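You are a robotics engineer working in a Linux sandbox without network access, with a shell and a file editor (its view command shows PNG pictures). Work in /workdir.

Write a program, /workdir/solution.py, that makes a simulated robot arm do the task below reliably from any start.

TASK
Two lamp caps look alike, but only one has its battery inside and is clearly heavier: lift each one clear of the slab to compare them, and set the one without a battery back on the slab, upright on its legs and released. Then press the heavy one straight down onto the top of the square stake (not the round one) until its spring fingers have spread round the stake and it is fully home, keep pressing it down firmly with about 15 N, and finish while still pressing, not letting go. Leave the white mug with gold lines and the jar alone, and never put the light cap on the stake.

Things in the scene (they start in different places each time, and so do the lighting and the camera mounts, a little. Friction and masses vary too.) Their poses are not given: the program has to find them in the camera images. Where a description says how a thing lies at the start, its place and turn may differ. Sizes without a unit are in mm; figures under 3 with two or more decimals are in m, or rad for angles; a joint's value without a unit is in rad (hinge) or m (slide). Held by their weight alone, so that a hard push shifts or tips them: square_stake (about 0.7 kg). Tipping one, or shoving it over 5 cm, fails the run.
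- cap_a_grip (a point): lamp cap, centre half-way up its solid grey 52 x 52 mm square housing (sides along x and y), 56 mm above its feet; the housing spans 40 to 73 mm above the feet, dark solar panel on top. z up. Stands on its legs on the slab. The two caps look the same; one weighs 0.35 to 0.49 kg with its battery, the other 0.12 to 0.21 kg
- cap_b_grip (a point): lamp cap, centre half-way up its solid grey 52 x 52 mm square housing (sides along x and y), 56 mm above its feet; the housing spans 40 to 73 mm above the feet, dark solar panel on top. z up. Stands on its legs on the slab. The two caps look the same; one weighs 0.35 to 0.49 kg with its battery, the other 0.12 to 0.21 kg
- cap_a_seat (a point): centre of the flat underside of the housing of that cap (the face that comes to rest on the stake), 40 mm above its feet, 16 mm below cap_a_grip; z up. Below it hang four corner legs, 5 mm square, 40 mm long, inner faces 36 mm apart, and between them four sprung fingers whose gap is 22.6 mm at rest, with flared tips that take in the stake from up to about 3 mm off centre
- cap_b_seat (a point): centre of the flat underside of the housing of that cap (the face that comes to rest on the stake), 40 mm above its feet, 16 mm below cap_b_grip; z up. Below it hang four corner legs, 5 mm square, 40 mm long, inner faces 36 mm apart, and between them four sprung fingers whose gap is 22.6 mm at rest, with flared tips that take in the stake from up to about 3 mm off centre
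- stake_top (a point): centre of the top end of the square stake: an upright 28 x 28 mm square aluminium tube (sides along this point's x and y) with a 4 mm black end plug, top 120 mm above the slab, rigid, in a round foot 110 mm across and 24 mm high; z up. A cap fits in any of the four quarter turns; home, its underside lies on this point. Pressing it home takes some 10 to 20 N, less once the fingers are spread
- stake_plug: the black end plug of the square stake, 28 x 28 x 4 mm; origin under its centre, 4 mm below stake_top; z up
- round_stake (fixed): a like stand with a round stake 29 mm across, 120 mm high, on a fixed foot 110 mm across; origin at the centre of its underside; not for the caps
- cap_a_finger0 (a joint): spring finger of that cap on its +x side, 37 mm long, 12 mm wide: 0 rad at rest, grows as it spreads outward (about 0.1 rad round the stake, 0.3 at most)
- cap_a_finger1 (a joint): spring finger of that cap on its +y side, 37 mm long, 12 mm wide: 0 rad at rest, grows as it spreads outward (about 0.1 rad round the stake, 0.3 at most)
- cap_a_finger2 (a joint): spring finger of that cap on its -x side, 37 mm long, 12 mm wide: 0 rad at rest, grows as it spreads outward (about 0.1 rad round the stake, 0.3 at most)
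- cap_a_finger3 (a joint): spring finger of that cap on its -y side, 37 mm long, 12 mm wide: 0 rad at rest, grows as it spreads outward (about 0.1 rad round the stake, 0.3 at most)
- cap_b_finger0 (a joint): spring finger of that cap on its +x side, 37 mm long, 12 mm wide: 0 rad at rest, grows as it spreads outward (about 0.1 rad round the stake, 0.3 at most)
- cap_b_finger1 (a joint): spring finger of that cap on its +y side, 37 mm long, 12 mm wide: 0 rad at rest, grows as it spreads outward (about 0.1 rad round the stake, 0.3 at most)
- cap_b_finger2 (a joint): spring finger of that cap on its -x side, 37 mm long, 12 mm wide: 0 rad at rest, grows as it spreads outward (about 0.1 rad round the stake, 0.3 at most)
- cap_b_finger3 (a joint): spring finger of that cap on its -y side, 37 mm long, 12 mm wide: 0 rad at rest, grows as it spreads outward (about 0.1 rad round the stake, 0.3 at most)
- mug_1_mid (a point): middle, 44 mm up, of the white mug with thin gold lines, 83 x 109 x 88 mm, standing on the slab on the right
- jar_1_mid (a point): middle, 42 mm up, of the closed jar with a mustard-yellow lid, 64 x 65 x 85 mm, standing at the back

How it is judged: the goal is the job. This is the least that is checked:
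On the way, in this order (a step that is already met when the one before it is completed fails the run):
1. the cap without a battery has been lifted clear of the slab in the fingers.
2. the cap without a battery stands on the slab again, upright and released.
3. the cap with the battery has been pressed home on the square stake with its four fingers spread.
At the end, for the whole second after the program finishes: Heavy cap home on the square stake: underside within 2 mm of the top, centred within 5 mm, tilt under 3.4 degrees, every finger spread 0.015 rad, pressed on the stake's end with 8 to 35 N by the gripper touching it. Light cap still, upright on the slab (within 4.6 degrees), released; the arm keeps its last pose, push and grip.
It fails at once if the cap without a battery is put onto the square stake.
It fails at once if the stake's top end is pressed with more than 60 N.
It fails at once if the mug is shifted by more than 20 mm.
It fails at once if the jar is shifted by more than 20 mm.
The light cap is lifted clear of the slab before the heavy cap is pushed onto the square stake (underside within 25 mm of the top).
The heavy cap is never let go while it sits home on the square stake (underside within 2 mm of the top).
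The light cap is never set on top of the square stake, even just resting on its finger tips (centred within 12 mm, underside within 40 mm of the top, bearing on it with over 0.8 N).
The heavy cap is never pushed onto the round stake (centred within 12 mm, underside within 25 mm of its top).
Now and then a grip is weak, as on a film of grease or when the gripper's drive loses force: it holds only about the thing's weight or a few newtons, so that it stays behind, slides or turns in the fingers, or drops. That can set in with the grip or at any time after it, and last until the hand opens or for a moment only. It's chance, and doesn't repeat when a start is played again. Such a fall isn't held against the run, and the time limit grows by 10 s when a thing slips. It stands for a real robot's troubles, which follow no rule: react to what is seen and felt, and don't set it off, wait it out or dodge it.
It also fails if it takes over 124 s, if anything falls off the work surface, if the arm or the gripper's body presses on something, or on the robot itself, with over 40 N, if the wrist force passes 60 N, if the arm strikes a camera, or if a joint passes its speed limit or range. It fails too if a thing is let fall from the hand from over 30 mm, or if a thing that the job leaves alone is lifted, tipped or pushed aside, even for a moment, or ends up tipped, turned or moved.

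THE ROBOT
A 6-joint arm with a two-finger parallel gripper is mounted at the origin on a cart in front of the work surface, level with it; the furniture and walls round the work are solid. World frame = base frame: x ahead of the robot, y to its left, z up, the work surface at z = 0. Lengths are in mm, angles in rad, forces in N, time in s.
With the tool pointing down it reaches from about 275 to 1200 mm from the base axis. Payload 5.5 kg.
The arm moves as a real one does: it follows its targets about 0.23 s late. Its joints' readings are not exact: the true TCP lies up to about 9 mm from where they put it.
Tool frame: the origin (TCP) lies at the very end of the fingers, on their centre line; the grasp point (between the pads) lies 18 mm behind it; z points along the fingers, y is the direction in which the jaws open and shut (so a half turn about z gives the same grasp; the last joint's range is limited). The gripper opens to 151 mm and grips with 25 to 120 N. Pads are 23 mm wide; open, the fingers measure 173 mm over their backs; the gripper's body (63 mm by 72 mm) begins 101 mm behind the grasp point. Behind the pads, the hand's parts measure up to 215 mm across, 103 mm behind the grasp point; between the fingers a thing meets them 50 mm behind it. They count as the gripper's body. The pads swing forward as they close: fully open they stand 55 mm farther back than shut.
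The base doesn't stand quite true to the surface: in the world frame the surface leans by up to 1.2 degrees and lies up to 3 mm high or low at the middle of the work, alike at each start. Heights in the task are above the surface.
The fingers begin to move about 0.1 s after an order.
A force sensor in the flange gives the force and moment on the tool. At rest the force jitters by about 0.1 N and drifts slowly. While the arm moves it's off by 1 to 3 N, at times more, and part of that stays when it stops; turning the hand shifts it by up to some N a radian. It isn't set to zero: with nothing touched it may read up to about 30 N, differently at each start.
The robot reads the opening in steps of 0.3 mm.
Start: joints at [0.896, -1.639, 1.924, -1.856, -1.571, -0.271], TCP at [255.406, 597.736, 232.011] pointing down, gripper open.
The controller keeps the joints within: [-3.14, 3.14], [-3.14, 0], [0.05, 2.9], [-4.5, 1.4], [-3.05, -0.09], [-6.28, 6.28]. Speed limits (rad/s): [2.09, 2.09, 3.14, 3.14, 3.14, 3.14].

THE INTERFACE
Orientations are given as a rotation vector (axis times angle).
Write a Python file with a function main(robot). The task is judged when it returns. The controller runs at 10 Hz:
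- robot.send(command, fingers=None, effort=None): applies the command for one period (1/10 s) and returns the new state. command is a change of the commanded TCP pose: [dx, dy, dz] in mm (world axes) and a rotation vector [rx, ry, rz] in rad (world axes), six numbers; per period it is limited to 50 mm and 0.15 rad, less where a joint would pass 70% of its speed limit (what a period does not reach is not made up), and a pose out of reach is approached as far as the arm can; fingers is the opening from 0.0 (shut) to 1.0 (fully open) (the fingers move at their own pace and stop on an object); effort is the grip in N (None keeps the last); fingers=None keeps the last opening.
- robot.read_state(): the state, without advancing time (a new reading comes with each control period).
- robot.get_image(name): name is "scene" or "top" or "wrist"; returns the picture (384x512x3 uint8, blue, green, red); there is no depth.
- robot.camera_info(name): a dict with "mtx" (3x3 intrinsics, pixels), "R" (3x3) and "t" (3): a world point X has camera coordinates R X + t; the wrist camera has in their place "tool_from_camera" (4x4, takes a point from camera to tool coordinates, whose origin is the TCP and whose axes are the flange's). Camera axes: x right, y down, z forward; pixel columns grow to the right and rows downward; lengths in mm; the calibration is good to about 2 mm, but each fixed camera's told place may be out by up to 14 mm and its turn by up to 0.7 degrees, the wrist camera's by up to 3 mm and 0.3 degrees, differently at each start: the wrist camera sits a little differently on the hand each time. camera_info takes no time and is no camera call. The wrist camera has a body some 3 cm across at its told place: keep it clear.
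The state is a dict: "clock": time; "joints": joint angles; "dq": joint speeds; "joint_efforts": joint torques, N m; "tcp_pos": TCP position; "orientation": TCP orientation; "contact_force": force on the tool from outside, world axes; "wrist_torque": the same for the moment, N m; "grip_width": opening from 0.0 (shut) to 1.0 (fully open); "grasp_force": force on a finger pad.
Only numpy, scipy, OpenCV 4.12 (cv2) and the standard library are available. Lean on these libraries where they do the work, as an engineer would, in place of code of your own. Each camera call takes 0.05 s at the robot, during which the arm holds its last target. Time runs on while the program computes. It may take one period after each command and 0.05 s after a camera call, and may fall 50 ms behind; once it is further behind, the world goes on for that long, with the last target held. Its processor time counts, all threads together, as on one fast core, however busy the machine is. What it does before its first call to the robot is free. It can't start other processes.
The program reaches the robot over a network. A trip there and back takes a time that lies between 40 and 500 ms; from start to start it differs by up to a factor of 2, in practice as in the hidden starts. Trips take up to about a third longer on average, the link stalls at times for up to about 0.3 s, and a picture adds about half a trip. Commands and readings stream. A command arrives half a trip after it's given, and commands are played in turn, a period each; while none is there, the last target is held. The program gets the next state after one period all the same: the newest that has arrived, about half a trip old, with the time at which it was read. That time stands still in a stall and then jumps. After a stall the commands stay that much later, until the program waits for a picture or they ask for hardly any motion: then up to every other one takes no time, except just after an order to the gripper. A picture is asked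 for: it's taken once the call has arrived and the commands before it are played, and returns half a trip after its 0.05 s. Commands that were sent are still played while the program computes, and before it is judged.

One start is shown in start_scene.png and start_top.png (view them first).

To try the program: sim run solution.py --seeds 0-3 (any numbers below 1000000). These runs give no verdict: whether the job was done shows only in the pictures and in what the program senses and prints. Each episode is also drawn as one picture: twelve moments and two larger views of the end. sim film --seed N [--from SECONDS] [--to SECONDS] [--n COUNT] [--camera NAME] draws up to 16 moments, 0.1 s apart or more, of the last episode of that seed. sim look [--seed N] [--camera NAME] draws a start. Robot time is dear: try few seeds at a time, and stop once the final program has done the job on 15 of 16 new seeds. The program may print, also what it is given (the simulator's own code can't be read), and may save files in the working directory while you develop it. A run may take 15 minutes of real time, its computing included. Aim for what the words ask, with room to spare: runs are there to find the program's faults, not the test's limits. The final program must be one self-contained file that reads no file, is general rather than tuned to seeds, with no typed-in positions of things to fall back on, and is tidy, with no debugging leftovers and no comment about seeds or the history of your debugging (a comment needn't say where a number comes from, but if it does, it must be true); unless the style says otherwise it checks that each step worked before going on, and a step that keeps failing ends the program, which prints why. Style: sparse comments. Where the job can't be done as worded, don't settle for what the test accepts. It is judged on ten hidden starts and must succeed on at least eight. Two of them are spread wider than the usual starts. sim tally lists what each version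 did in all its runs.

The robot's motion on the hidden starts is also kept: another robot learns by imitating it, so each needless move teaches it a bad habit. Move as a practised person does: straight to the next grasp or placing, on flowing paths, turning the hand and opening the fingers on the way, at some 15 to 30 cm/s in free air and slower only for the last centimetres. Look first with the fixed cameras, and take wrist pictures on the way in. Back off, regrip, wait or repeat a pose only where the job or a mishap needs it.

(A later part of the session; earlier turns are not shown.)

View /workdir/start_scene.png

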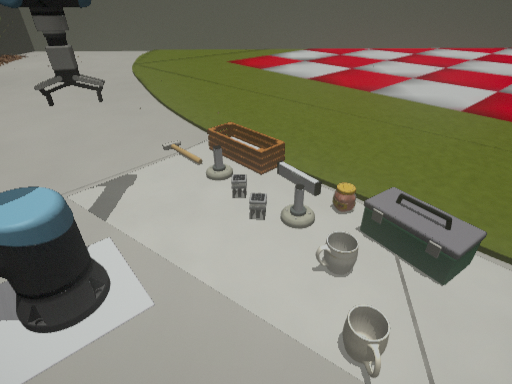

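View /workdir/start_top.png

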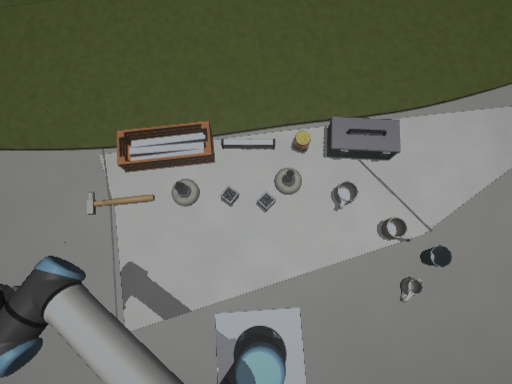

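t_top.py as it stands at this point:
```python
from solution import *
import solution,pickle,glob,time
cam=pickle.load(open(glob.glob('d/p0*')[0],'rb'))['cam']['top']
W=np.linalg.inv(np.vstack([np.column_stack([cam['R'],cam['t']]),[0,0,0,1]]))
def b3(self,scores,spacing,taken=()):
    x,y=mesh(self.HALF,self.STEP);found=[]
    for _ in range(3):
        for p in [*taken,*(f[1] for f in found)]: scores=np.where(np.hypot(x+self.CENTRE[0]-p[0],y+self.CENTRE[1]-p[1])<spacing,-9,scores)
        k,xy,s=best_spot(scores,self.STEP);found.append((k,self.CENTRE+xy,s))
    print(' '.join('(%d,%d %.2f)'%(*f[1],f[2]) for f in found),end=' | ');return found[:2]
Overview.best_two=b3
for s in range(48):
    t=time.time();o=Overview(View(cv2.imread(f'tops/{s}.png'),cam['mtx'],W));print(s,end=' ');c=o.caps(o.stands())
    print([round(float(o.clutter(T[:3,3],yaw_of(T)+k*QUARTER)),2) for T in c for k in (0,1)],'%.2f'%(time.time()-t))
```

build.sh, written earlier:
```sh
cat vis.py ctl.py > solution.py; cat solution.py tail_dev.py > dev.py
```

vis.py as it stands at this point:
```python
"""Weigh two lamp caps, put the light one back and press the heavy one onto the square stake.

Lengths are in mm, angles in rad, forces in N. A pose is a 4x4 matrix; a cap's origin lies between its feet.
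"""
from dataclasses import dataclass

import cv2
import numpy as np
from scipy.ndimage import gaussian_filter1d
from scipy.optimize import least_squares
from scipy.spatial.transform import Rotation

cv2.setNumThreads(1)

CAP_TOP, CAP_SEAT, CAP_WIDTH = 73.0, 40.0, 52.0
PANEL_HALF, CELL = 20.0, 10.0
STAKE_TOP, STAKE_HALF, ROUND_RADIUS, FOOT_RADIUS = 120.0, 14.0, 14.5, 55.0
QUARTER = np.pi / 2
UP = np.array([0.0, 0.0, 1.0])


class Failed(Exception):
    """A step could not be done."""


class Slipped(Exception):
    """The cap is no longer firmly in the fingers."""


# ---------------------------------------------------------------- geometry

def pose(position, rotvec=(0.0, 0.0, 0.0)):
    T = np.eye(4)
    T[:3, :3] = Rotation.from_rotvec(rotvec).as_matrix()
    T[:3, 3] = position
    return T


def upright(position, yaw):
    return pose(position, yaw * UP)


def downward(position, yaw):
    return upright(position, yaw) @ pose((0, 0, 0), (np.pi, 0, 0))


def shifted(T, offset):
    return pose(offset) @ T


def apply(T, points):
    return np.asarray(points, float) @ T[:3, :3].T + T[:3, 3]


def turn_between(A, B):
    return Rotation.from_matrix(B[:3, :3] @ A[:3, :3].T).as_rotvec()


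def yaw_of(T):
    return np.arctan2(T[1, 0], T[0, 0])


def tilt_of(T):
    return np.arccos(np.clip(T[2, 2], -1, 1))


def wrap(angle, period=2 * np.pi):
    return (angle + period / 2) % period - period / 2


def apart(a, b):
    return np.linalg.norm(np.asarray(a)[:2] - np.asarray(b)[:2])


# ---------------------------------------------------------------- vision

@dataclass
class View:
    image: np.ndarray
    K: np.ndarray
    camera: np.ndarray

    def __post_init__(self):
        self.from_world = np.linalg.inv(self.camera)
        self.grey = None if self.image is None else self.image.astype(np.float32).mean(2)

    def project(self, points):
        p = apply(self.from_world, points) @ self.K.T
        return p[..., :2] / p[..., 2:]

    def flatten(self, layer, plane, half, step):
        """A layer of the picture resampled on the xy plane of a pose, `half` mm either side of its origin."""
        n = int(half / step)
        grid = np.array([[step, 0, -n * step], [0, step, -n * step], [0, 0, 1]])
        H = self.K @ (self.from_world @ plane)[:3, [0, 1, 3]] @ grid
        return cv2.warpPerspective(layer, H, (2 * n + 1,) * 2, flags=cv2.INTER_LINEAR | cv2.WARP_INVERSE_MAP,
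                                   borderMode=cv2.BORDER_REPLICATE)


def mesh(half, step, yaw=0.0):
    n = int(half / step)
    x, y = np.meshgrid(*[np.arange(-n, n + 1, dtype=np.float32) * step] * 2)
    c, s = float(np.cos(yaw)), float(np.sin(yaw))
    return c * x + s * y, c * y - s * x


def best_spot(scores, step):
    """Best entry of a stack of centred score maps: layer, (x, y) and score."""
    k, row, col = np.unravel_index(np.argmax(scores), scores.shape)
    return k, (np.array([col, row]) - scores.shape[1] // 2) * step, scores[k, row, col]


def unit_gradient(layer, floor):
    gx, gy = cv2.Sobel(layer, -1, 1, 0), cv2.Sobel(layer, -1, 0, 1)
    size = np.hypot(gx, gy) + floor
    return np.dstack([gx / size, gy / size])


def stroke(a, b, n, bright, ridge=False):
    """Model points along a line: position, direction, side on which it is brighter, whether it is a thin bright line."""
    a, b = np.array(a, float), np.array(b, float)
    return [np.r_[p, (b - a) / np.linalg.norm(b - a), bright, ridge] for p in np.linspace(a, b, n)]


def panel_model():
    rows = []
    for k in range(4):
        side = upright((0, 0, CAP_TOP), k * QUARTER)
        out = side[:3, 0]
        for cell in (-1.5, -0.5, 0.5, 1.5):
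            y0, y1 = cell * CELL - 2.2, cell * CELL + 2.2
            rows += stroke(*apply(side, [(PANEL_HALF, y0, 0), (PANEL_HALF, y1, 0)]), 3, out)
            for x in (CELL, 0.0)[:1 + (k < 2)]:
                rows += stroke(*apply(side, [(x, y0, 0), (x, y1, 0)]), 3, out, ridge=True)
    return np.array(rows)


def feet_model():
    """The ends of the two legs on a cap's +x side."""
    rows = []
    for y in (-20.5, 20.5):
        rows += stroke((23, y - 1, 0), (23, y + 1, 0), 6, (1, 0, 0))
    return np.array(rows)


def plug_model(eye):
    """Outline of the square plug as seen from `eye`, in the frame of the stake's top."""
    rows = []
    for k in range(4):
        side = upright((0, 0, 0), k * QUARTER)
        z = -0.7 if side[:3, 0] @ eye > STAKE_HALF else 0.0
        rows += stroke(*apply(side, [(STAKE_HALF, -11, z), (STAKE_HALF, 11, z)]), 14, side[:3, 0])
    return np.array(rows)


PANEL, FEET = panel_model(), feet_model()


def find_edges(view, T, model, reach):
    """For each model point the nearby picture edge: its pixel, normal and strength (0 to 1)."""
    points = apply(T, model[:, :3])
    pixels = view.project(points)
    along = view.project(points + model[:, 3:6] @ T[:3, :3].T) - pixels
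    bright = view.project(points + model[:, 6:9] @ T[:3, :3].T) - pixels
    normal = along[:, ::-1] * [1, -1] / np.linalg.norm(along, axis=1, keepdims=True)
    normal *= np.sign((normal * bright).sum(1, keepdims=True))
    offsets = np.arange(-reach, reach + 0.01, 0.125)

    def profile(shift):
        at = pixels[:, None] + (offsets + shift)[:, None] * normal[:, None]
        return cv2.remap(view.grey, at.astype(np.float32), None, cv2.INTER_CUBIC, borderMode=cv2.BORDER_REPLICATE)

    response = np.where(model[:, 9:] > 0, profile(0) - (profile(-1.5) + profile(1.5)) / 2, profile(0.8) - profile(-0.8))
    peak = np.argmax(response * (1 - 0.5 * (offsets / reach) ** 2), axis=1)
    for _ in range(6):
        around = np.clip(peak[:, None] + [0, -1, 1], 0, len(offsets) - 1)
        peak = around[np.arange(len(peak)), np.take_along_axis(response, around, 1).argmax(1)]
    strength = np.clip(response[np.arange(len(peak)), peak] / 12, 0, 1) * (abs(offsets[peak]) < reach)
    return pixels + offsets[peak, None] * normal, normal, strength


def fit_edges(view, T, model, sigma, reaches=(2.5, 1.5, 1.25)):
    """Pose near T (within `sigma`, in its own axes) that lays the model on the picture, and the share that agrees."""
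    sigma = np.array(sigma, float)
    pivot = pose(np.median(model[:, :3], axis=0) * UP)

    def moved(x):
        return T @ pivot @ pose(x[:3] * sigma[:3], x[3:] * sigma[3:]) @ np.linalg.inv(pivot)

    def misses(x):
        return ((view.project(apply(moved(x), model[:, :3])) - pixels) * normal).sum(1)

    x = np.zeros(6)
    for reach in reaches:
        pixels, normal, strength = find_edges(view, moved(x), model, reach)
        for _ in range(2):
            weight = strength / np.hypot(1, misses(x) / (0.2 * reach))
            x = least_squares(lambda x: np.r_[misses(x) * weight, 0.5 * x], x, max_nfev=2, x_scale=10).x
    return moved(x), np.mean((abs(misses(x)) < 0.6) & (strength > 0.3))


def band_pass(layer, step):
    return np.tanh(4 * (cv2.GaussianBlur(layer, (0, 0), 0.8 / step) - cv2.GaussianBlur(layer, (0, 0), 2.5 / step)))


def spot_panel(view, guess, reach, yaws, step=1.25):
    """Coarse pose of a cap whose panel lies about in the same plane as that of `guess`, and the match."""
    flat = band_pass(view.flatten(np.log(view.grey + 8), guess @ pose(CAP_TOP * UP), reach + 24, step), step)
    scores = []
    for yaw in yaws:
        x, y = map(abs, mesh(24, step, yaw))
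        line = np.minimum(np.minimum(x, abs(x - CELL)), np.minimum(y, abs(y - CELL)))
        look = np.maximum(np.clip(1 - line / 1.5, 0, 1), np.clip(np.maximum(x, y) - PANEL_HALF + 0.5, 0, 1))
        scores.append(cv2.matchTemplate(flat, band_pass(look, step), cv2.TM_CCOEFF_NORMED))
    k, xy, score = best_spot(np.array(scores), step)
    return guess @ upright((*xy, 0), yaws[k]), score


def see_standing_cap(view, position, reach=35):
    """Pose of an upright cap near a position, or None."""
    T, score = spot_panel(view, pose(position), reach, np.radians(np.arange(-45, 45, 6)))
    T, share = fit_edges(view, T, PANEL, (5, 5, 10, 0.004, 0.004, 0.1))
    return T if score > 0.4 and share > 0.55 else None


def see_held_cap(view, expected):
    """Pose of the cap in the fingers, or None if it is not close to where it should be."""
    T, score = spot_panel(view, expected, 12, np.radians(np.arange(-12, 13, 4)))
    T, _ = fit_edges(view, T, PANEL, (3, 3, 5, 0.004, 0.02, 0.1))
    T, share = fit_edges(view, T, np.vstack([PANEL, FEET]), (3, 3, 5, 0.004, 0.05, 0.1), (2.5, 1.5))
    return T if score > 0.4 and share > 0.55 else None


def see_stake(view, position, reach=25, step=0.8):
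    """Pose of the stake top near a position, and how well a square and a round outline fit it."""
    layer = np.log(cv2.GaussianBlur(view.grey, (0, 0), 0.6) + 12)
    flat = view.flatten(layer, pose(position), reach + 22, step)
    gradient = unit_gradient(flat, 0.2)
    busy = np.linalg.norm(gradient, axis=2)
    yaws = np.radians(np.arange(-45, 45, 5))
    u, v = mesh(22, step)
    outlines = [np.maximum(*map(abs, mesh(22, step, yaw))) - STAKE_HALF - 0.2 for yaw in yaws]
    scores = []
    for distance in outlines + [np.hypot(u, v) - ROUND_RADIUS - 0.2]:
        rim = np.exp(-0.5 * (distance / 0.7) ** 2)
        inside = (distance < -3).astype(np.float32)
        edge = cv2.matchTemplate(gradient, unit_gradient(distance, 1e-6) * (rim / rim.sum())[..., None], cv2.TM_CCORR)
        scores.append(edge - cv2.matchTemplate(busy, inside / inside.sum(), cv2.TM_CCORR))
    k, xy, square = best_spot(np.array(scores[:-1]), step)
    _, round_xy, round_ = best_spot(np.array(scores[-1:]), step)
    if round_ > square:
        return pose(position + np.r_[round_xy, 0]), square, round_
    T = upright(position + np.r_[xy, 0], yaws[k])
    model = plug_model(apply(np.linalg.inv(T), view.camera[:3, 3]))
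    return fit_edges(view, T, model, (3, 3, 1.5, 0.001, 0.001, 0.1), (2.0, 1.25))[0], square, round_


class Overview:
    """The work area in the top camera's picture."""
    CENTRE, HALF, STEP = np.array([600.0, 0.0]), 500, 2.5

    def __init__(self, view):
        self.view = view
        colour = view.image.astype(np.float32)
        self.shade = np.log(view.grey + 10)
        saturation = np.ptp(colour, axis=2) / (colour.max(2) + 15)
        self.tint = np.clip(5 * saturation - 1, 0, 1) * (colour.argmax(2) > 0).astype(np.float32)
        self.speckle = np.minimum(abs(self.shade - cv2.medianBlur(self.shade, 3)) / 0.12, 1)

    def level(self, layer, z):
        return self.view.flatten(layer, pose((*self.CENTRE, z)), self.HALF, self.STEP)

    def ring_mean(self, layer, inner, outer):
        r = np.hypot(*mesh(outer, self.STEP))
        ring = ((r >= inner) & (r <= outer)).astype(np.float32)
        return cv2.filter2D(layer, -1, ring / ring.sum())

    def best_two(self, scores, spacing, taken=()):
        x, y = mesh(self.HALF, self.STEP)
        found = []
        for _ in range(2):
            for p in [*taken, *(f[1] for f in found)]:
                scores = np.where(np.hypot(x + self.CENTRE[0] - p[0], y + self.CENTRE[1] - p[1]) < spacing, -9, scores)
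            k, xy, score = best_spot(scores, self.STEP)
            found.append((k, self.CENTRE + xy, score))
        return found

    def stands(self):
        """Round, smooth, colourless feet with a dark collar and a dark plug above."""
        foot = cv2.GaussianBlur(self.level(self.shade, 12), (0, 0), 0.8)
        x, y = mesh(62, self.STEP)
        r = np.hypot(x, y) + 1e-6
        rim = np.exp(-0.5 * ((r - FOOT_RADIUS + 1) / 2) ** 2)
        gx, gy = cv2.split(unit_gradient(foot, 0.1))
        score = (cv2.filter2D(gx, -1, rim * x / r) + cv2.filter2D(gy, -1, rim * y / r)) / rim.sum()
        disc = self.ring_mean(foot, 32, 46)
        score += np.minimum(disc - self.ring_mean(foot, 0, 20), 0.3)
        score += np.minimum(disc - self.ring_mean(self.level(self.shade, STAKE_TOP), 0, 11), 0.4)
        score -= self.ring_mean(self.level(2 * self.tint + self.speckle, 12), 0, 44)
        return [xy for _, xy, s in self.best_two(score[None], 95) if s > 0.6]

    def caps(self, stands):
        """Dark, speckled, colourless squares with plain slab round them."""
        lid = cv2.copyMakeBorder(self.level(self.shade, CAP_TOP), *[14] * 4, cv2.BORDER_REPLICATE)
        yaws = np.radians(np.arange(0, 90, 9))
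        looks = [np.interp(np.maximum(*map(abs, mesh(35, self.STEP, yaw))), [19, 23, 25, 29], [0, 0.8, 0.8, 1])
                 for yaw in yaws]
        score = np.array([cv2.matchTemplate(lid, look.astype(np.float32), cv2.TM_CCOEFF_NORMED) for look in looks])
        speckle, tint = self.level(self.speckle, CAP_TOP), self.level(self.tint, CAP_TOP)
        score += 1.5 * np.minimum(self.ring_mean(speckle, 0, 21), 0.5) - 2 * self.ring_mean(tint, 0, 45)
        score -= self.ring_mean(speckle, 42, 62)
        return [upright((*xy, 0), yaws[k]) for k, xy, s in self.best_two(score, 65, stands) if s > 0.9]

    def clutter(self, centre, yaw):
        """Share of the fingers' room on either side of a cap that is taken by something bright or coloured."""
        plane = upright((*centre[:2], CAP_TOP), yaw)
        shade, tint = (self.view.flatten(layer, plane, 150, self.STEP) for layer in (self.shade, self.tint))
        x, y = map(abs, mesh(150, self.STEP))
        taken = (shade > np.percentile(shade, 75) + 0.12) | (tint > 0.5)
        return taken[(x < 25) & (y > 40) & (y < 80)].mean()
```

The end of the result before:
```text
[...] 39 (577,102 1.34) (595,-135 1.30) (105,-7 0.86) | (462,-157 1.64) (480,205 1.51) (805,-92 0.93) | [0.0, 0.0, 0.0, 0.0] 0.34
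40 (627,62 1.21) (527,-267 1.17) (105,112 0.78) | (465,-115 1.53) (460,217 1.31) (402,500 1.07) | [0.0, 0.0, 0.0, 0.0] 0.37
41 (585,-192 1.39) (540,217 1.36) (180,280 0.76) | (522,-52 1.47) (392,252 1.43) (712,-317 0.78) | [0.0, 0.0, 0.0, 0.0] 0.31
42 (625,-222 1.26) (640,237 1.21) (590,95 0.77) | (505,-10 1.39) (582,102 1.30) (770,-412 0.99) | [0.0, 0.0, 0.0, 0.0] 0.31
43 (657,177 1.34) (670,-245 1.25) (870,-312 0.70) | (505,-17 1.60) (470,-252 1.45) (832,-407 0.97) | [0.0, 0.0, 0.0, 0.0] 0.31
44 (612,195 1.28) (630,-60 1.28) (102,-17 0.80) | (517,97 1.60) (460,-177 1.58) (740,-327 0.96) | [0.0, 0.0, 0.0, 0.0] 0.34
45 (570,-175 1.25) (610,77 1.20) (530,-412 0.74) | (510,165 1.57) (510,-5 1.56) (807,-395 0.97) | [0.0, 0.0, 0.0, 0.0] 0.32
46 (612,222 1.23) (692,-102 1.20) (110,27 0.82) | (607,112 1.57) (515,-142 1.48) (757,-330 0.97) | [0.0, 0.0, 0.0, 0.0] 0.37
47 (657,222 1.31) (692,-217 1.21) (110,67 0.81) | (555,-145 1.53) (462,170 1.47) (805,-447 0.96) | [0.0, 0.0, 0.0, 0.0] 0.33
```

```bash
cd /workdir; python3 - <<'E'
s=open('vis.py').read()
a=s.index("    def stands(self):");b=s.index("    def caps(self")
s=s[:a]+'''    def roundness(self, layer, radius):
        """How well the edges round each point follow a circle, whichever side of them is darker."""
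        x, y = mesh(radius + 8, self.STEP)
        r = np.hypot(x, y) + 1e-6
        rim = np.exp(-0.5 * ((r - radius) / 2) ** 2) / r ** 2
        gx, gy = cv2.split(unit_gradient(layer, 0.04))
        score = cv2.filter2D(gx * gx - gy * gy, -1, rim * (x * x - y * y)) + cv2.filter2D(4 * gx * gy, -1, rim * x * y)
        return score / (rim * r ** 2).sum()

    def stands(self):
        """Round, smooth, colourless feet with a dark collar and a dark plug above."""
        foot = cv2.GaussianBlur(self.level(self.shade, 12), (0, 0), 0.8)
        disc = self.ring_mean(foot, 32, 46)
        score = self.roundness(foot, FOOT_RADIUS - 1) + 0.5 * self.roundness(self.level(self.shade, 26), 25)
        score += np.minimum(disc - self.ring_mean(foot, 0, 20), 0.2)
        score += np.minimum(disc - self.ring_mean(self.level(self.shade, STAKE_TOP), 0, 11), 0.3)
        score -= self.ring_mean(self.level(2 * self.tint + self.speckle, 12), 0, 44)
        return [xy for _, xy, s in self.best_two(score[None], 95) if s > 0.6]

'''+s[b:]
s=s.replace("score -= self.ring_mean(speckle, 42, 62)","score -= self.ring_mean(speckle, 42, 62) + self.ring_mean(tint, 45, 110)")
s=s.replace("np.array([600.0, 0.0]), 500, 2.5","np.array([700.0, 0.0]), 460, 2.5")
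open('vis.py','w').write(s)
E
sh build.sh; python3 t_top.py | cut -d'[' -f1
```

```bash
cd /workdir; sim run dev.py --seeds 1 > o.txt; head -c 9000 o.txt; tail -15 o.txt
```

```text
0 (625,170 1.40) (542,-145 1.36) (335,270 0.58) | (450,22 1.49) (565,-15 1.43) (342,460 0.98) | 
1 (592,297 1.35) (697,-172 1.31) (842,115 0.67) | (415,300 1.56) (507,-25 1.54) (845,-400 0.86) | 
2 (642,180 1.33) (697,-75 1.26) (277,7 0.64) | (540,-132 1.53) (510,205 1.38) (747,-387 0.89) | 
3 (582,-77 1.51) (622,177 1.49) (832,92 0.64) | (492,177 1.40) (552,-200 1.36) (745,-355 0.82) | 
4 (642,-32 1.41) (505,325 1.41) (792,120 0.73) | (492,105 1.59) (392,-212 1.59) (740,-302 0.89) | 
5 (665,127 1.53) (625,-25 1.51) (810,102 0.72) | (467,257 1.53) (410,-225 1.48) (742,-307 0.93) | 
6 (597,202 1.44) (632,-7 1.40) (837,95 0.68) | (470,-7 1.48) (482,145 1.47) (527,-315 0.87) | 
7 (545,-42 1.44) (612,272 1.35) (837,125 0.74) | (415,-170 1.52) (540,162 1.51) (757,-297 1.11) | 
8 (527,2 1.57) (627,210 1.44) (802,122 0.71) | (627,-220 1.45) (425,252 1.45) (762,-297 0.93) | 
9 (707,-42 1.50) (605,72 1.46) (827,60 0.77) | (487,-5 1.43) (547,177 1.37) (782,-437 0.96) | 
10 (585,-92 1.46) (680,117 1.42) (822,125 0.64) | (455,-62 1.54) (585,200 1.43) (827,-375 0.79) | 
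11 (542,75 1.32) (510,-305 1.27) (330,197 0.68) | (392,-182 1.59) (367,250 1.51) (790,-417 0.77) | 
12 (707,-50 1.46) (650,77 1.43) (822,100 0.64) | (382,285 1.55) (495,-80 1.46) (730,-310 0.97) | 
13 (705,32 1.38) (630,-217 1.35) (842,92 0.69) | (480,-17 1.61) (552,185 1.53) (850,-425 0.87) | 
14 (565,282 1.36) (577,-237 1.27) (807,95 0.67) | (530,-2 1.60) (520,180 1.60) (522,-332 0.89) | 
15 (642,85 1.45) (597,-285 1.37) (830,72 0.66) | (435,170 1.52) (427,-170 1.46) (797,-435 0.82) | 
16 (600,237 1.42) (657,-72 1.42) (827,77 0.67) | (540,-155 1.45) (585,102 1.40) (810,-420 1.00) | 
17 (725,55 1.38) (637,-77 1.37) (840,100 0.63) | (510,-107 1.50) (627,120 1.38) (842,-415 0.85) | 
18 (660,190 1.48) (610,0 1.44) (822,65 0.63) | (587,-150 1.59) (447,207 1.43) (722,-335 0.87) | 
19 (667,130 1.52) (667,-112 1.39) (812,100 0.68) | (545,130 1.60) (467,-45 1.60) (812,-400 0.77) | 
20 (652,-245 1.20) (575,260 0.95) (475,-160 0.68) | (512,65 1.55) (447,-227 1.33) (750,-297 0.78) | 
21 (617,77 1.48) (642,-112 1.42) (530,-280 0.76) | (500,-95 1.42) (522,182 1.40) (707,-370 0.94) | 
22 (677,65 1.50) (527,-255 1.49) (805,87 0.67) | (435,-150 1.64) (540,157 1.46) (720,-325 0.90) | 
23 (655,-92 1.18) (705,87 1.13) (600,-332 0.71) | (487,-117 1.61) (610,220 1.52) (252,160 0.86) | 
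24 (610,-67 1.42) (617,102 1.41) (520,-175 0.65) | (520,200 1.36) (500,-167 1.30) (832,-430 1.07) | 
25 (592,-160 1.26) (627,300 1.25) (492,-95 0.64) | (510,160 1.58) (482,-87 1.36) (737,-310 0.78) | 
26 (700,-137 1.44) (667,272 1.43) (820,87 0.64) | (430,-195 1.61) (525,212 1.52) (722,-320 0.84) | 
27 (600,-235 1.46) (680,122 1.45) (832,105 0.70) | (480,30 1.56) (542,240 1.50) (817,-395 0.91) | 
28 (675,12 1.37) (547,105 1.37) (807,135 0.67) | (465,322 1.39) (562,-90 1.37) (847,-370 0.94) | 
29 (610,92 1.45) (682,-55 1.40) (805,87 0.68) | (455,207 1.59) (537,-102 1.59) (715,-322 0.85) | 
30 (580,-45 1.44) (645,112 1.34) (642,-330 0.81) | (507,177 1.50) (492,-117 1.49) (817,-415 0.92) | 
31 (622,85 1.41) (690,-247 1.25) (812,117 0.68) | (502,35 1.32) (540,-132 1.30) (845,-377 1.08) | 
32 (625,115 1.48) (712,-127 1.41) (810,122 0.75) | (512,220 1.57) (515,-160 1.52) (750,-357 0.94) | 
33 (612,-187 1.35) (697,42 1.35) (342,-450 0.77) | (382,-185 1.61) (505,60 1.60) (680,-342 0.83) | 
34 (635,200 1.41) (582,-210 1.37) (580,-377 0.69) | (430,227 1.50) (465,-125 1.48) (845,-407 0.80) | 
35 (597,175 1.44) (592,-120 1.44) (477,77 0.59) | (440,-277 1.51) (472,70 1.50) (787,-90 0.85) | 
36 (662,-110 1.48) (655,232 1.47) (577,-177 0.70) | (520,77 1.52) (567,-175 1.47) (485,-377 0.92) | 
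37 (565,97 1.44) (692,-115 1.40) (810,92 0.64) | (525,-165 1.58) (550,280 1.42) (335,460 0.96) | 
38 (565,-110 1.44) (657,77 1.39) (557,115 0.66) | (382,-282 1.61) (550,107 1.42) (462,-390 0.86) | 
39 (577,102 1.50) (595,-135 1.46) (830,82 0.67) | (462,-157 1.64) (480,205 1.51) (580,-380 0.84) | 
40 (627,62 1.38) (530,-270 1.34) (825,42 0.66) | (465,-115 1.53) (460,217 1.31) (752,-457 0.82) | 
41 (585,-192 1.47) (537,215 1.45) (297,382 0.57) | (522,-52 1.47) (392,252 1.43) (712,-317 0.78) | 
42 (625,-222 1.38) (640,237 1.35) (810,80 0.68) | (505,-10 1.39) (582,102 1.30) (770,-412 0.90) | 
43 (657,177 1.48) (670,-245 1.39) (825,100 0.73) | (505,-17 1.60) (470,-252 1.45) (560,-335 0.91) | 
44 (612,195 1.35) (630,-60 1.33) (825,90 0.75) | (517,97 1.60) (460,-177 1.58) (740,-327 0.94) | 
45 (570,-175 1.30) (612,80 1.25) (452,-47 0.69) | (510,165 1.57) (510,-5 1.56) (727,-315 0.84) | 
46 (612,222 1.41) (692,-102 1.29) (827,90 0.71) | (607,112 1.57) (515,-142 1.48) (757,-330 0.97) | 
47 (657,222 1.39) (692,-217 1.38) (837,67 0.71) | (555,-145 1.53) (462,170 1.47) (525,-305 0.88) |
```

```text
seed 1: ran (51.86 s, 0.08 s of it while the program computed)
  peaks (forces smoothed over 0.04 s; joint_speed as a share of its limit): {'wrist_N': 28.77, 'joint_speed': 0.3}
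  printed:
    slip: the grip has lost its force
    weights: 4.5 N and 1.9 N
    give [ 0.088 -0.043  0.103] held [-0.702 -2.247 36.606] [ 657.889 -199.264  125.183]
    P 34.90 58.2 60.69 [ 0.1 -0.7  0.6] [ 0. -0.] [-0.19  0.03 -0.13]
    P 35.00 57.8 59.54 [ 0.3 -0.3  0.4] [ 0. -0.] [-0.14  0.04 -0.13]
    P 35.10 57.4 56.18 [-0.2  0.1  0.8] [ 0. -0.] [-0.19  0.03 -0.14]
    P 35.20 57.0 51.60 [0.2 0.6 0.4] [ 0. -0.] [-0.25 -0.02 -0.13]
    P 35.30 56.6 47.98 [-0.1  0.1 -1.3] [ 0. -0.] [-0.26 -0.01 -0.13]
    P 35.40 56.2 49.46 [ 0.1  0.3 -0.5] [0. 0.] [-0.3  -0.02 -0.12]
    P 35.50 55.8 53.38 [-0.   0.4  0.2] [0. 0.] [-0.29 -0.01 -0.12]
    P 35.60 55.4 55.45 [ 0.2 -0.1  0.2] [0. 0.] [-0.29 -0.03 -0.12]
    P 35.70 55.0 56.20 [0.  0.1 0.1] [0. 0.] [-0.3  -0.01 -0.12]
    P 35.80 54.6 56.30 [ 0.   0.2 -0.1] [0. 0.] [-0.29 -0.01 -0.13]
    P 35.90 54.2 56.12 [-0.1  0.4 -0.1] [0. 0.] [-0.29 -0.03 -0.12]
    P 35.99 53.8 55.82 [-0.1  0.4  0.1] [0.   0.01] [-0.29 -0.02 -0.13]
    P 36.10 53.4 55.49 [-0.2  0.1  0.3] [0.   0.01] [-0.3  -0.01 -0.13]
    P 36.20 53.0 55.08 [-0.2  0.3  0. ] [0.   0.01] [-0.3  -0.01 -0.12]
    P 36.30 52.6 54.68 [-0.4  0.3 -0. ] [-0.    0.01] [-0.29 -0.02 -0.12]
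    P 36.40 52.2 54.29 [-0.4  0.4  0.1] [-0.    0.01] [-0.28 -0.01 -0.11]
    P 36.50 51.8 53.89 [-0.1  0.1  0.2] [-0.    0.01] [-0.29 -0.03 -0.12]
    P 36.60 51.4 53.49 [ 0.1  0.2 -0.1] [-0.    0.01] [-0.3  -0.02 -0.12]
    P 36.70 51.0 53.09 [ 0. -0. -0.] [-0.    0.01] [-0.3  -0.01 -0.12]
    P 36.80 50.6 52.69 [-0.1  0.1  0.3] [-0.    0.01] [-0.3  -0.02 -0.13]
    P 36.89 50.2 52.29 [-0.1  0.  -0.1] [-0.    0.01] [-0.29 -0.02 -0.12]
    P 37.00 49.8 51.92 [-0.3 -0.   0.2] [-0.01  0.01] [-0.3  -0.01 -0.13]
    P 37.10 49.4 51.49 [-0.1 -0.2  0.2] [-0.01  0.01] [-0.29 -0.   -0.12]
    P 37.20 49.0 51.09 [0.1 0.1 0.4] [-0.01  0.01] [-0.28 -0.01 -0.13]
    P 37.30 48.6 50.69 [ 0.3  0.1 -0. ] [-0.    0.01] [-0.29 -0.01 -0.13]
    P 37.40 48.2 50.29 [0.1 0.1 0.1] [-0.    0.01] [-0.29 -0.01 -0.14]
    P 37.50 47.8 49.89 [0.3 0.4 0.1] [-0.    0.01] [-0.3  -0.01 -0.13]
    P 37.60 47.4 49.49 [0.2 0.5 0.2] [-0.    0.02] [-0.28 -0.01 -0.11]
    P 37.70 47.0 49.09 [0.2 0.3 0.2] [-0.    0.02] [-0.3  -0.01 -0.13]
    P 37.80 46.6 48.68 [0.  0.3 0.2] [-0.    0.02] [-0.28 -0.02 -0.12]
    P 37.90 46.2 48.29 [0.1 0.4 0.3] [-0.    0.02] [-0.29 -0.01 -0.12]
    P 38.00 45.8 47.89 [-0.1  0.5  0.1] [-0.    0.02] [-0.29 -0.01 -0.13]
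    P 38.10 45.4 47.49 [0.2 0.4 0.2] [-0.    0.02] [-0.27 -0.02 -0.13]
    P 38.20 45.0 47.10 [0.1 0.3 0.2] [0.   0.02] [-0.29 -0.02 -0.12]
    P 38.30 44.6 46.69 [0.4 0.4 0.1] [0.   0.03] [-0.29 -0.01 -0.13]
    P 38.40 44.2 46.29 [0.3 0.2 0.2] [0.   0.03] [-0.32 -0.02 -0.13]
    P 38.50 43.8 45.89 [ 0.3 -0.2  0.1] [0.   0.03] [-0.3  -0.02 -0.13]
    P 38.60 43.4 45.49 [ 0.3 -0.   0.2] [0.01 0.03] [-0.3  -0.01 -0.12]
    P 38.70 43.0 45.08 [0.1 0.3 0.2] [0.01 0.03] [-0.28 -0.02 -0.12]
    P 38.80 42.6 44.69 [0.1 0.3 0.5] [0.01 0.03] [-0.28 -0.01 -0.13]
    P 38.90 42.2 44.29 [0.4 0.2 0.6] [0.01 0.03] [-0.3  -0.03 -0.12]
    P 39.00 41.8 43.90 [-0.   0.2 -0. ] [0.01 0.03] [-0.3  -0.02 -0.13]
    P 39.10 41.4 43.49 [0.2 0.4 0.4] [0.01 0.03] [-0.29 -0.02 -0.13]
    P 39.20 41.0 43.09 [0.1 0.5 0.8] [0.01 0.03] [-0.29 -0.02 -0.12]
    P 39.30 40.6 42.69 [-0.2  0.4  0.4] [0.01 0.03] [-0.29 -0.02 -0.14]
    P 39.40 40.2 42.29 [-0.1  0.4  0.5] [0.01 0.04] [-0.29 -0.02 -0.13]
    P 39.50 39.8 41.89 [-0.2  0.4  0.4] [0.01 0.04] [-0.3  -0.02 -0.12]
    P 39.60 39.4 41.49 [-0.3  0.2  0.2] [0.01 0.04] [-0.28 -0.01 -0.12]
    P 39.70 39.0 41.09 [-0.   0.1  0.3] [0.01 0.04] [-0.28 -0.01 -0.11]
    P 39.80 38.6 40.69 [0.  0.5 0.4] [0.01 0.04] [-0.3  -0.01 -0.12]
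    P 39.90 38.2 40.29 [-0.1  0.6  0.3] [0.01 0.04] [-0.28 -0.02 -0.11]
    P 40.00 37.8 39.89 [-0.5  0.2  0.2] [0.   0.04] [-0.3  -0.02 -0.12]
    P 40.10 37.4 39.50 [-0.2  0.4  0.1] [0.   0.05] [-0.28 -0.02 -0.12]
    P 40.20 37.0 39.09 [-0.2 -0.   0.3] [0.   0.05] [-0.3  -0.02 -0.13]
    P 40.30 36.6 38.69 [-0.1  0.5  0.3] [0.   0.05] [-0.29 -0.02 -0.12]
    P 40.40 36.2 38.29 [-0.2  0.2  0.1] [0.   0.05] [-0.28 -0.01 -0.12]
    P 40.50 35.8 37.89 [-0.2  0.2  0.4] [0.   0.05] [-0.29 -0.02 -0.12]
    P 40.60 35.4 37.50 [-0.   0.3  0.4] [0.   0.05] [-0.29 -0.03 -0.13]
    P 40.70 35.0 37.09 [0.1 0.4 0.3] [0.   0.05] [-0.28 -0.02 -0.12]
    P 40.80 34.6 36.70 [0.1 0.3 0.3] [0.   0.05] [-0.29 -0.02 -0.12]
    P 40.90 34.2 36.29 [0.1 0.4 0.2] [0.   0.05] [-0.29 -0.02 -0.13]
    P 41.00 33.8 35.89 [0.3 0.6 0.2] [0.   0.06] [-0.3   0.04 -0.13]
    P 41.10 33.4 35.50 [0.2 0.4 0.4] [0.   0.06] [-0.3   0.29 -0.11]
    P 41.20 33.0 35.10 [-0.6  0.2  1. ] [0.   0.06] [-0.21  0.41 -0.12]
    P 41.30 32.6 34.72 [-0.7  0.4  2. ] [-0.    0.06] [-0.2   0.47 -0.13]
    P 41.40 32.2 34.40 [-0.9  0.6  3.1] [-0.01  0.06] [-0.24  0.45 -0.11]
    P 41.50 31.8 34.09 [-1.3  0.4  3.6] [-0.01  0.07] [-0.22  0.36 -0.11]
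    P 41.60 31.4 33.77 [-0.9  0.4  4.4] [-0.01  0.07] [-0.2   0.29 -0.11]
    P 41.70 31.0 33.45 [-0.6  0.5  4.9] [-0.02  0.07] [-0.19  0.26 -0.1 ]
    P 41.80 30.6 33.12 [-0.9  0.5  5.5] [-0.02  0.07] [-0.2   0.27 -0.12]
    P 41.90 30.3 32.78 [-0.8  0.3  6.3] [-0.02  0.07] [-0.21  0.27 -0.11]
    P 42.00 29.9 32.45 [-0.8  0.3  6.6] [-0.03  0.07] [-0.2   0.28 -0.12]
    P 42.10 29.6 32.10 [-0.6  0.5  7.5] [-0.03  0.08] [-0.19  0.33 -0.12]
    P 42.20 29.3 31.79 [-0.7  0.4  8.4] [-0.03  0.08] [-0.16  0.39 -0.11]
    P 42.30 29.0 31.52 [-0.9  0.4  9.6] [-0.04  0.08] [-0.14  0.41 -0.11]
    P 42.40 28.8 31.26 [-0.7  0.4 10.4] [-0.04  0.08] [-0.17  0.21 -0.11]
    P 42.50 28.5 30.97 [-0.6  0.3  9.9] [-0.04  0.08] [-0.3   0.07 -0.11]
    P 42.60 28.1 30.49 [-0.1  0.1  7.6] [-0.04  0.08] [-0.26  0.04 -0.12]
    P 42.70 27.7 30.06 [-0.3  0.3  6.8] [-0.04  0.08] [-0.33 -0.08 -0.1 ]
    P 42.80 27.3 29.58 [0.4 0.2 4.4] [-0.04  0.08] [-0.38 -0.17 -0.12]
    P 42.90 26.9 29.15 [ 0.4 -0.6  3.2] [-0.04  0.08] [-0.38 -0.18 -0.12]
    P 43.00 26.5 28.78 [ 0.2 -0.2  2.6] [-0.04  0.08] [-0.37 -0.14 -0.11]
    P 43.10 26.1 28.42 [ 0.3 -0.3  2.7] [-0.04  0.08] [-0.35 -0.11 -0.12]
    P 43.20 25.7 28.04 [-0.1  0.   2.7] [-0.04  0.08] [-0.31 -0.05 -0.1 ]
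    P 43.30 25.3 27.65 [0.  0.4 2.7] [-0.04  0.08] [-0.28 -0.   -0.11]
    P 43.40 24.9 27.24 [-0.1  0.6  2.8] [-0.04  0.08] [-0.26  0.04 -0.11]
    P 43.50 24.5 26.84 [-0.4  0.2  2.7] [-0.04  0.08] [-0.26  0.06 -0.12]
    P 43.60 24.1 26.43 [0.1 0.2 2.8] [-0.04  0.09] [-0.25  0.07 -0.1 ]
    P 43.70 23.7 26.02 [0.  0.2 2.4] [-0.04  0.09] [-0.27  0.06 -0.1 ]
    P 43.80 23.3 25.61 [0.  0.  2.3] [-0.04  0.09] [-0.26  0.06 -0.11]
    P 43.90 22.9 25.20 [0.  0.  2.3] [-0.04  0.09] [-0.28  0.03 -0.12]
    P 44.00 22.5 24.79 [ 0.1 -0.2  2.2] [-0.04  0.09] [-0.28  0.04 -0.1 ]
    P 44.10 22.1 24.39 [-0.2 -0.1  2.5] [-0.04  0.09] [-0.28  0.05 -0.1 ]
    P 44.20 21.7 23.99 [-0.2 -0.1  2.5] [-0.04  0.08] [-0.29  0.04 -0.11]
    P 44.30 21.3 23.58 [0.1 0.1 2.5] [-0.04  0.09] [-0.29  0.05 -0.11]
    P 44.40 20.9 23.18 [-0.1  0.3  2.1] [-0.04  0.09] [-0.29  0.04 -0.09]
    P 44.49 20.5 22.78 [-0.3  0.4  2.4] [-0.04  0.09] [-0.3   0.04 -0.11]
    P 44.60 20.1 22.42 [-0.   0.3  2.2] [-0.04  0.09] [-0.3   0.04 -0.1 ]
    P 44.70 19.7 21.99 [0.1 0.3 2. ] [-0.04  0.09] [-0.3   0.03 -0.11]
    P 44.80 19.3 21.59 [-0.   0.1  1.7] [-0.04  0.09] [-0.3   0.03 -0.11]
    P 44.89 18.9 21.19 [0.1 0.1 2.2] [-0.04  0.09] [-0.3   0.03 -0.11]
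    P 45.00 18.5 20.83 [ 0.2 -0.3  2.2] [-0.04  0.09] [-0.31  0.03 -0.11]
    P 45.10 18.1 20.39 [ 0.2 -0.1  2.2] [-0.04  0.09] [-0.32  0.04 -0.11]
    P 45.20 17.7 19.98 [-0.3 -0.   2.1] [-0.04  0.09] [-0.31  0.05 -0.11]
    P 45.30 17.3 19.59 [-0.2  0.2  2.5] [-0.04  0.09] [-0.31  0.05 -0.1 ]
    P 45.40 16.9 19.19 [0.1 0.2 2.5] [-0.04  0.09] [-0.31  0.03 -0.11]
    P 45.50 16.5 18.79 [ 0.1 -0.   2.5] [-0.04  0.09] [-0.31  0.02 -0.11]
    P 45.60 16.1 18.39 [0.1 0.  2.3] [-0.04  0.09] [-0.32  0.02 -0.11]
    P 45.70 15.7 17.99 [ 0.  -0.   2.2] [-0.04  0.09] [-0.33  0.01 -0.11]
    P 45.80 15.3 17.59 [-0.1 -0.3  2.4] [-0.04  0.09] [-0.33  0.02 -0.12]
    P 45.90 14.9 17.20 [-0.  -0.2  2.1] [-0.04  0.09] [-0.33  0.01 -0.09]
    P 46.00 14.5 16.80 [-0.2  0.   2.4] [-0.04  0.09] [-0.33  0.01 -0.11]
    P 46.10 14.1 16.40 [-0.3  0.1  2.4] [-0.04  0.09] [-0.34  0.   -0.1 ]
    P 46.20 13.7 16.00 [-0.1  0.4  2.1] [-0.04  0.09] [-0.34  0.01 -0.1 ]
    P 46.30 13.3 15.60 [-0.3 -0.1  2. ] [-0.04  0.09] [-0.34  0.01 -0.1 ]
    P 46.40 12.9 15.20 [-0.3  0.   2.3] [-0.05  0.09] [-0.34  0.   -0.1 ]
    P 46.50 12.5 14.80 [-0.1  0.1  2.4] [-0.05  0.09] [-0.34 -0.01 -0.11]
    P 46.60 12.1 14.40 [-0.4  0.   2.5] [-0.05  0.09] [-0.36  0.   -0.1 ]
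    P 46.70 11.7 14.00 [-0.2 -0.2  2.4] [-0.05  0.09] [-0.35  0.01 -0.11]
    P 46.80 11.3 13.60 [-0.1 -0.3  2.4] [-0.05  0.09] [-0.35 -0.   -0.1 ]
    P 4    P 48.90 2.9 5.22 [ 0.3 -0.1  2.4] [-0.03  0.08] [-0.42 -0.05 -0.11]
    P 49.00 2.5 4.82 [ 0.2 -0.1  2.7] [-0.03  0.08] [-0.18  0.46 -0.12]
    P 49.10 2.1 4.45 [-0.8  0.4  6.1] [-0.04  0.09] [ 0.27  1.28 -0.14]
    P 49.20 1.9 4.35 [-2.9  1.5 11.3] [-0.05  0.09] [ 0.54  1.81 -0.14]
    P 49.30 1.8 4.27 [-4.2  2.2 15.7] [-0.06  0.1 ] [ 0.77  2.28 -0.13]
    P 49.40 1.7 4.21 [-5.2  2.9 20.1] [-0.08  0.11] [ 0.99  2.72 -0.14]
    P 49.50 1.6 4.14 [-6.1  3.5 24.1] [-0.11  0.13] [ 1.19  3.13 -0.14]
    P 49.60 1.6 4.08 [-7.2  4.1 28.5] [-0.14  0.14] [ 1.34  3.41 -0.14]
    P 49.70 1.5 4.03 [-7.8  4.6 31.5] [-0.17  0.16] [ 1.08  2.81 -0.14]
    P 49.80 1.5 4.00 [-6.3  3.5 31.6] [-0.19  0.18] [ 0.51  1.67 -0.11]
    P 49.90 1.5 4.00 [-3.3  2.3 29.8] [-0.21  0.18] [-0.15  0.26 -0.09]
    -0.3073530124594015
    key 58062
seed 1 drawn, picture: /workdir/pics/film_3_1.png
1 run
```

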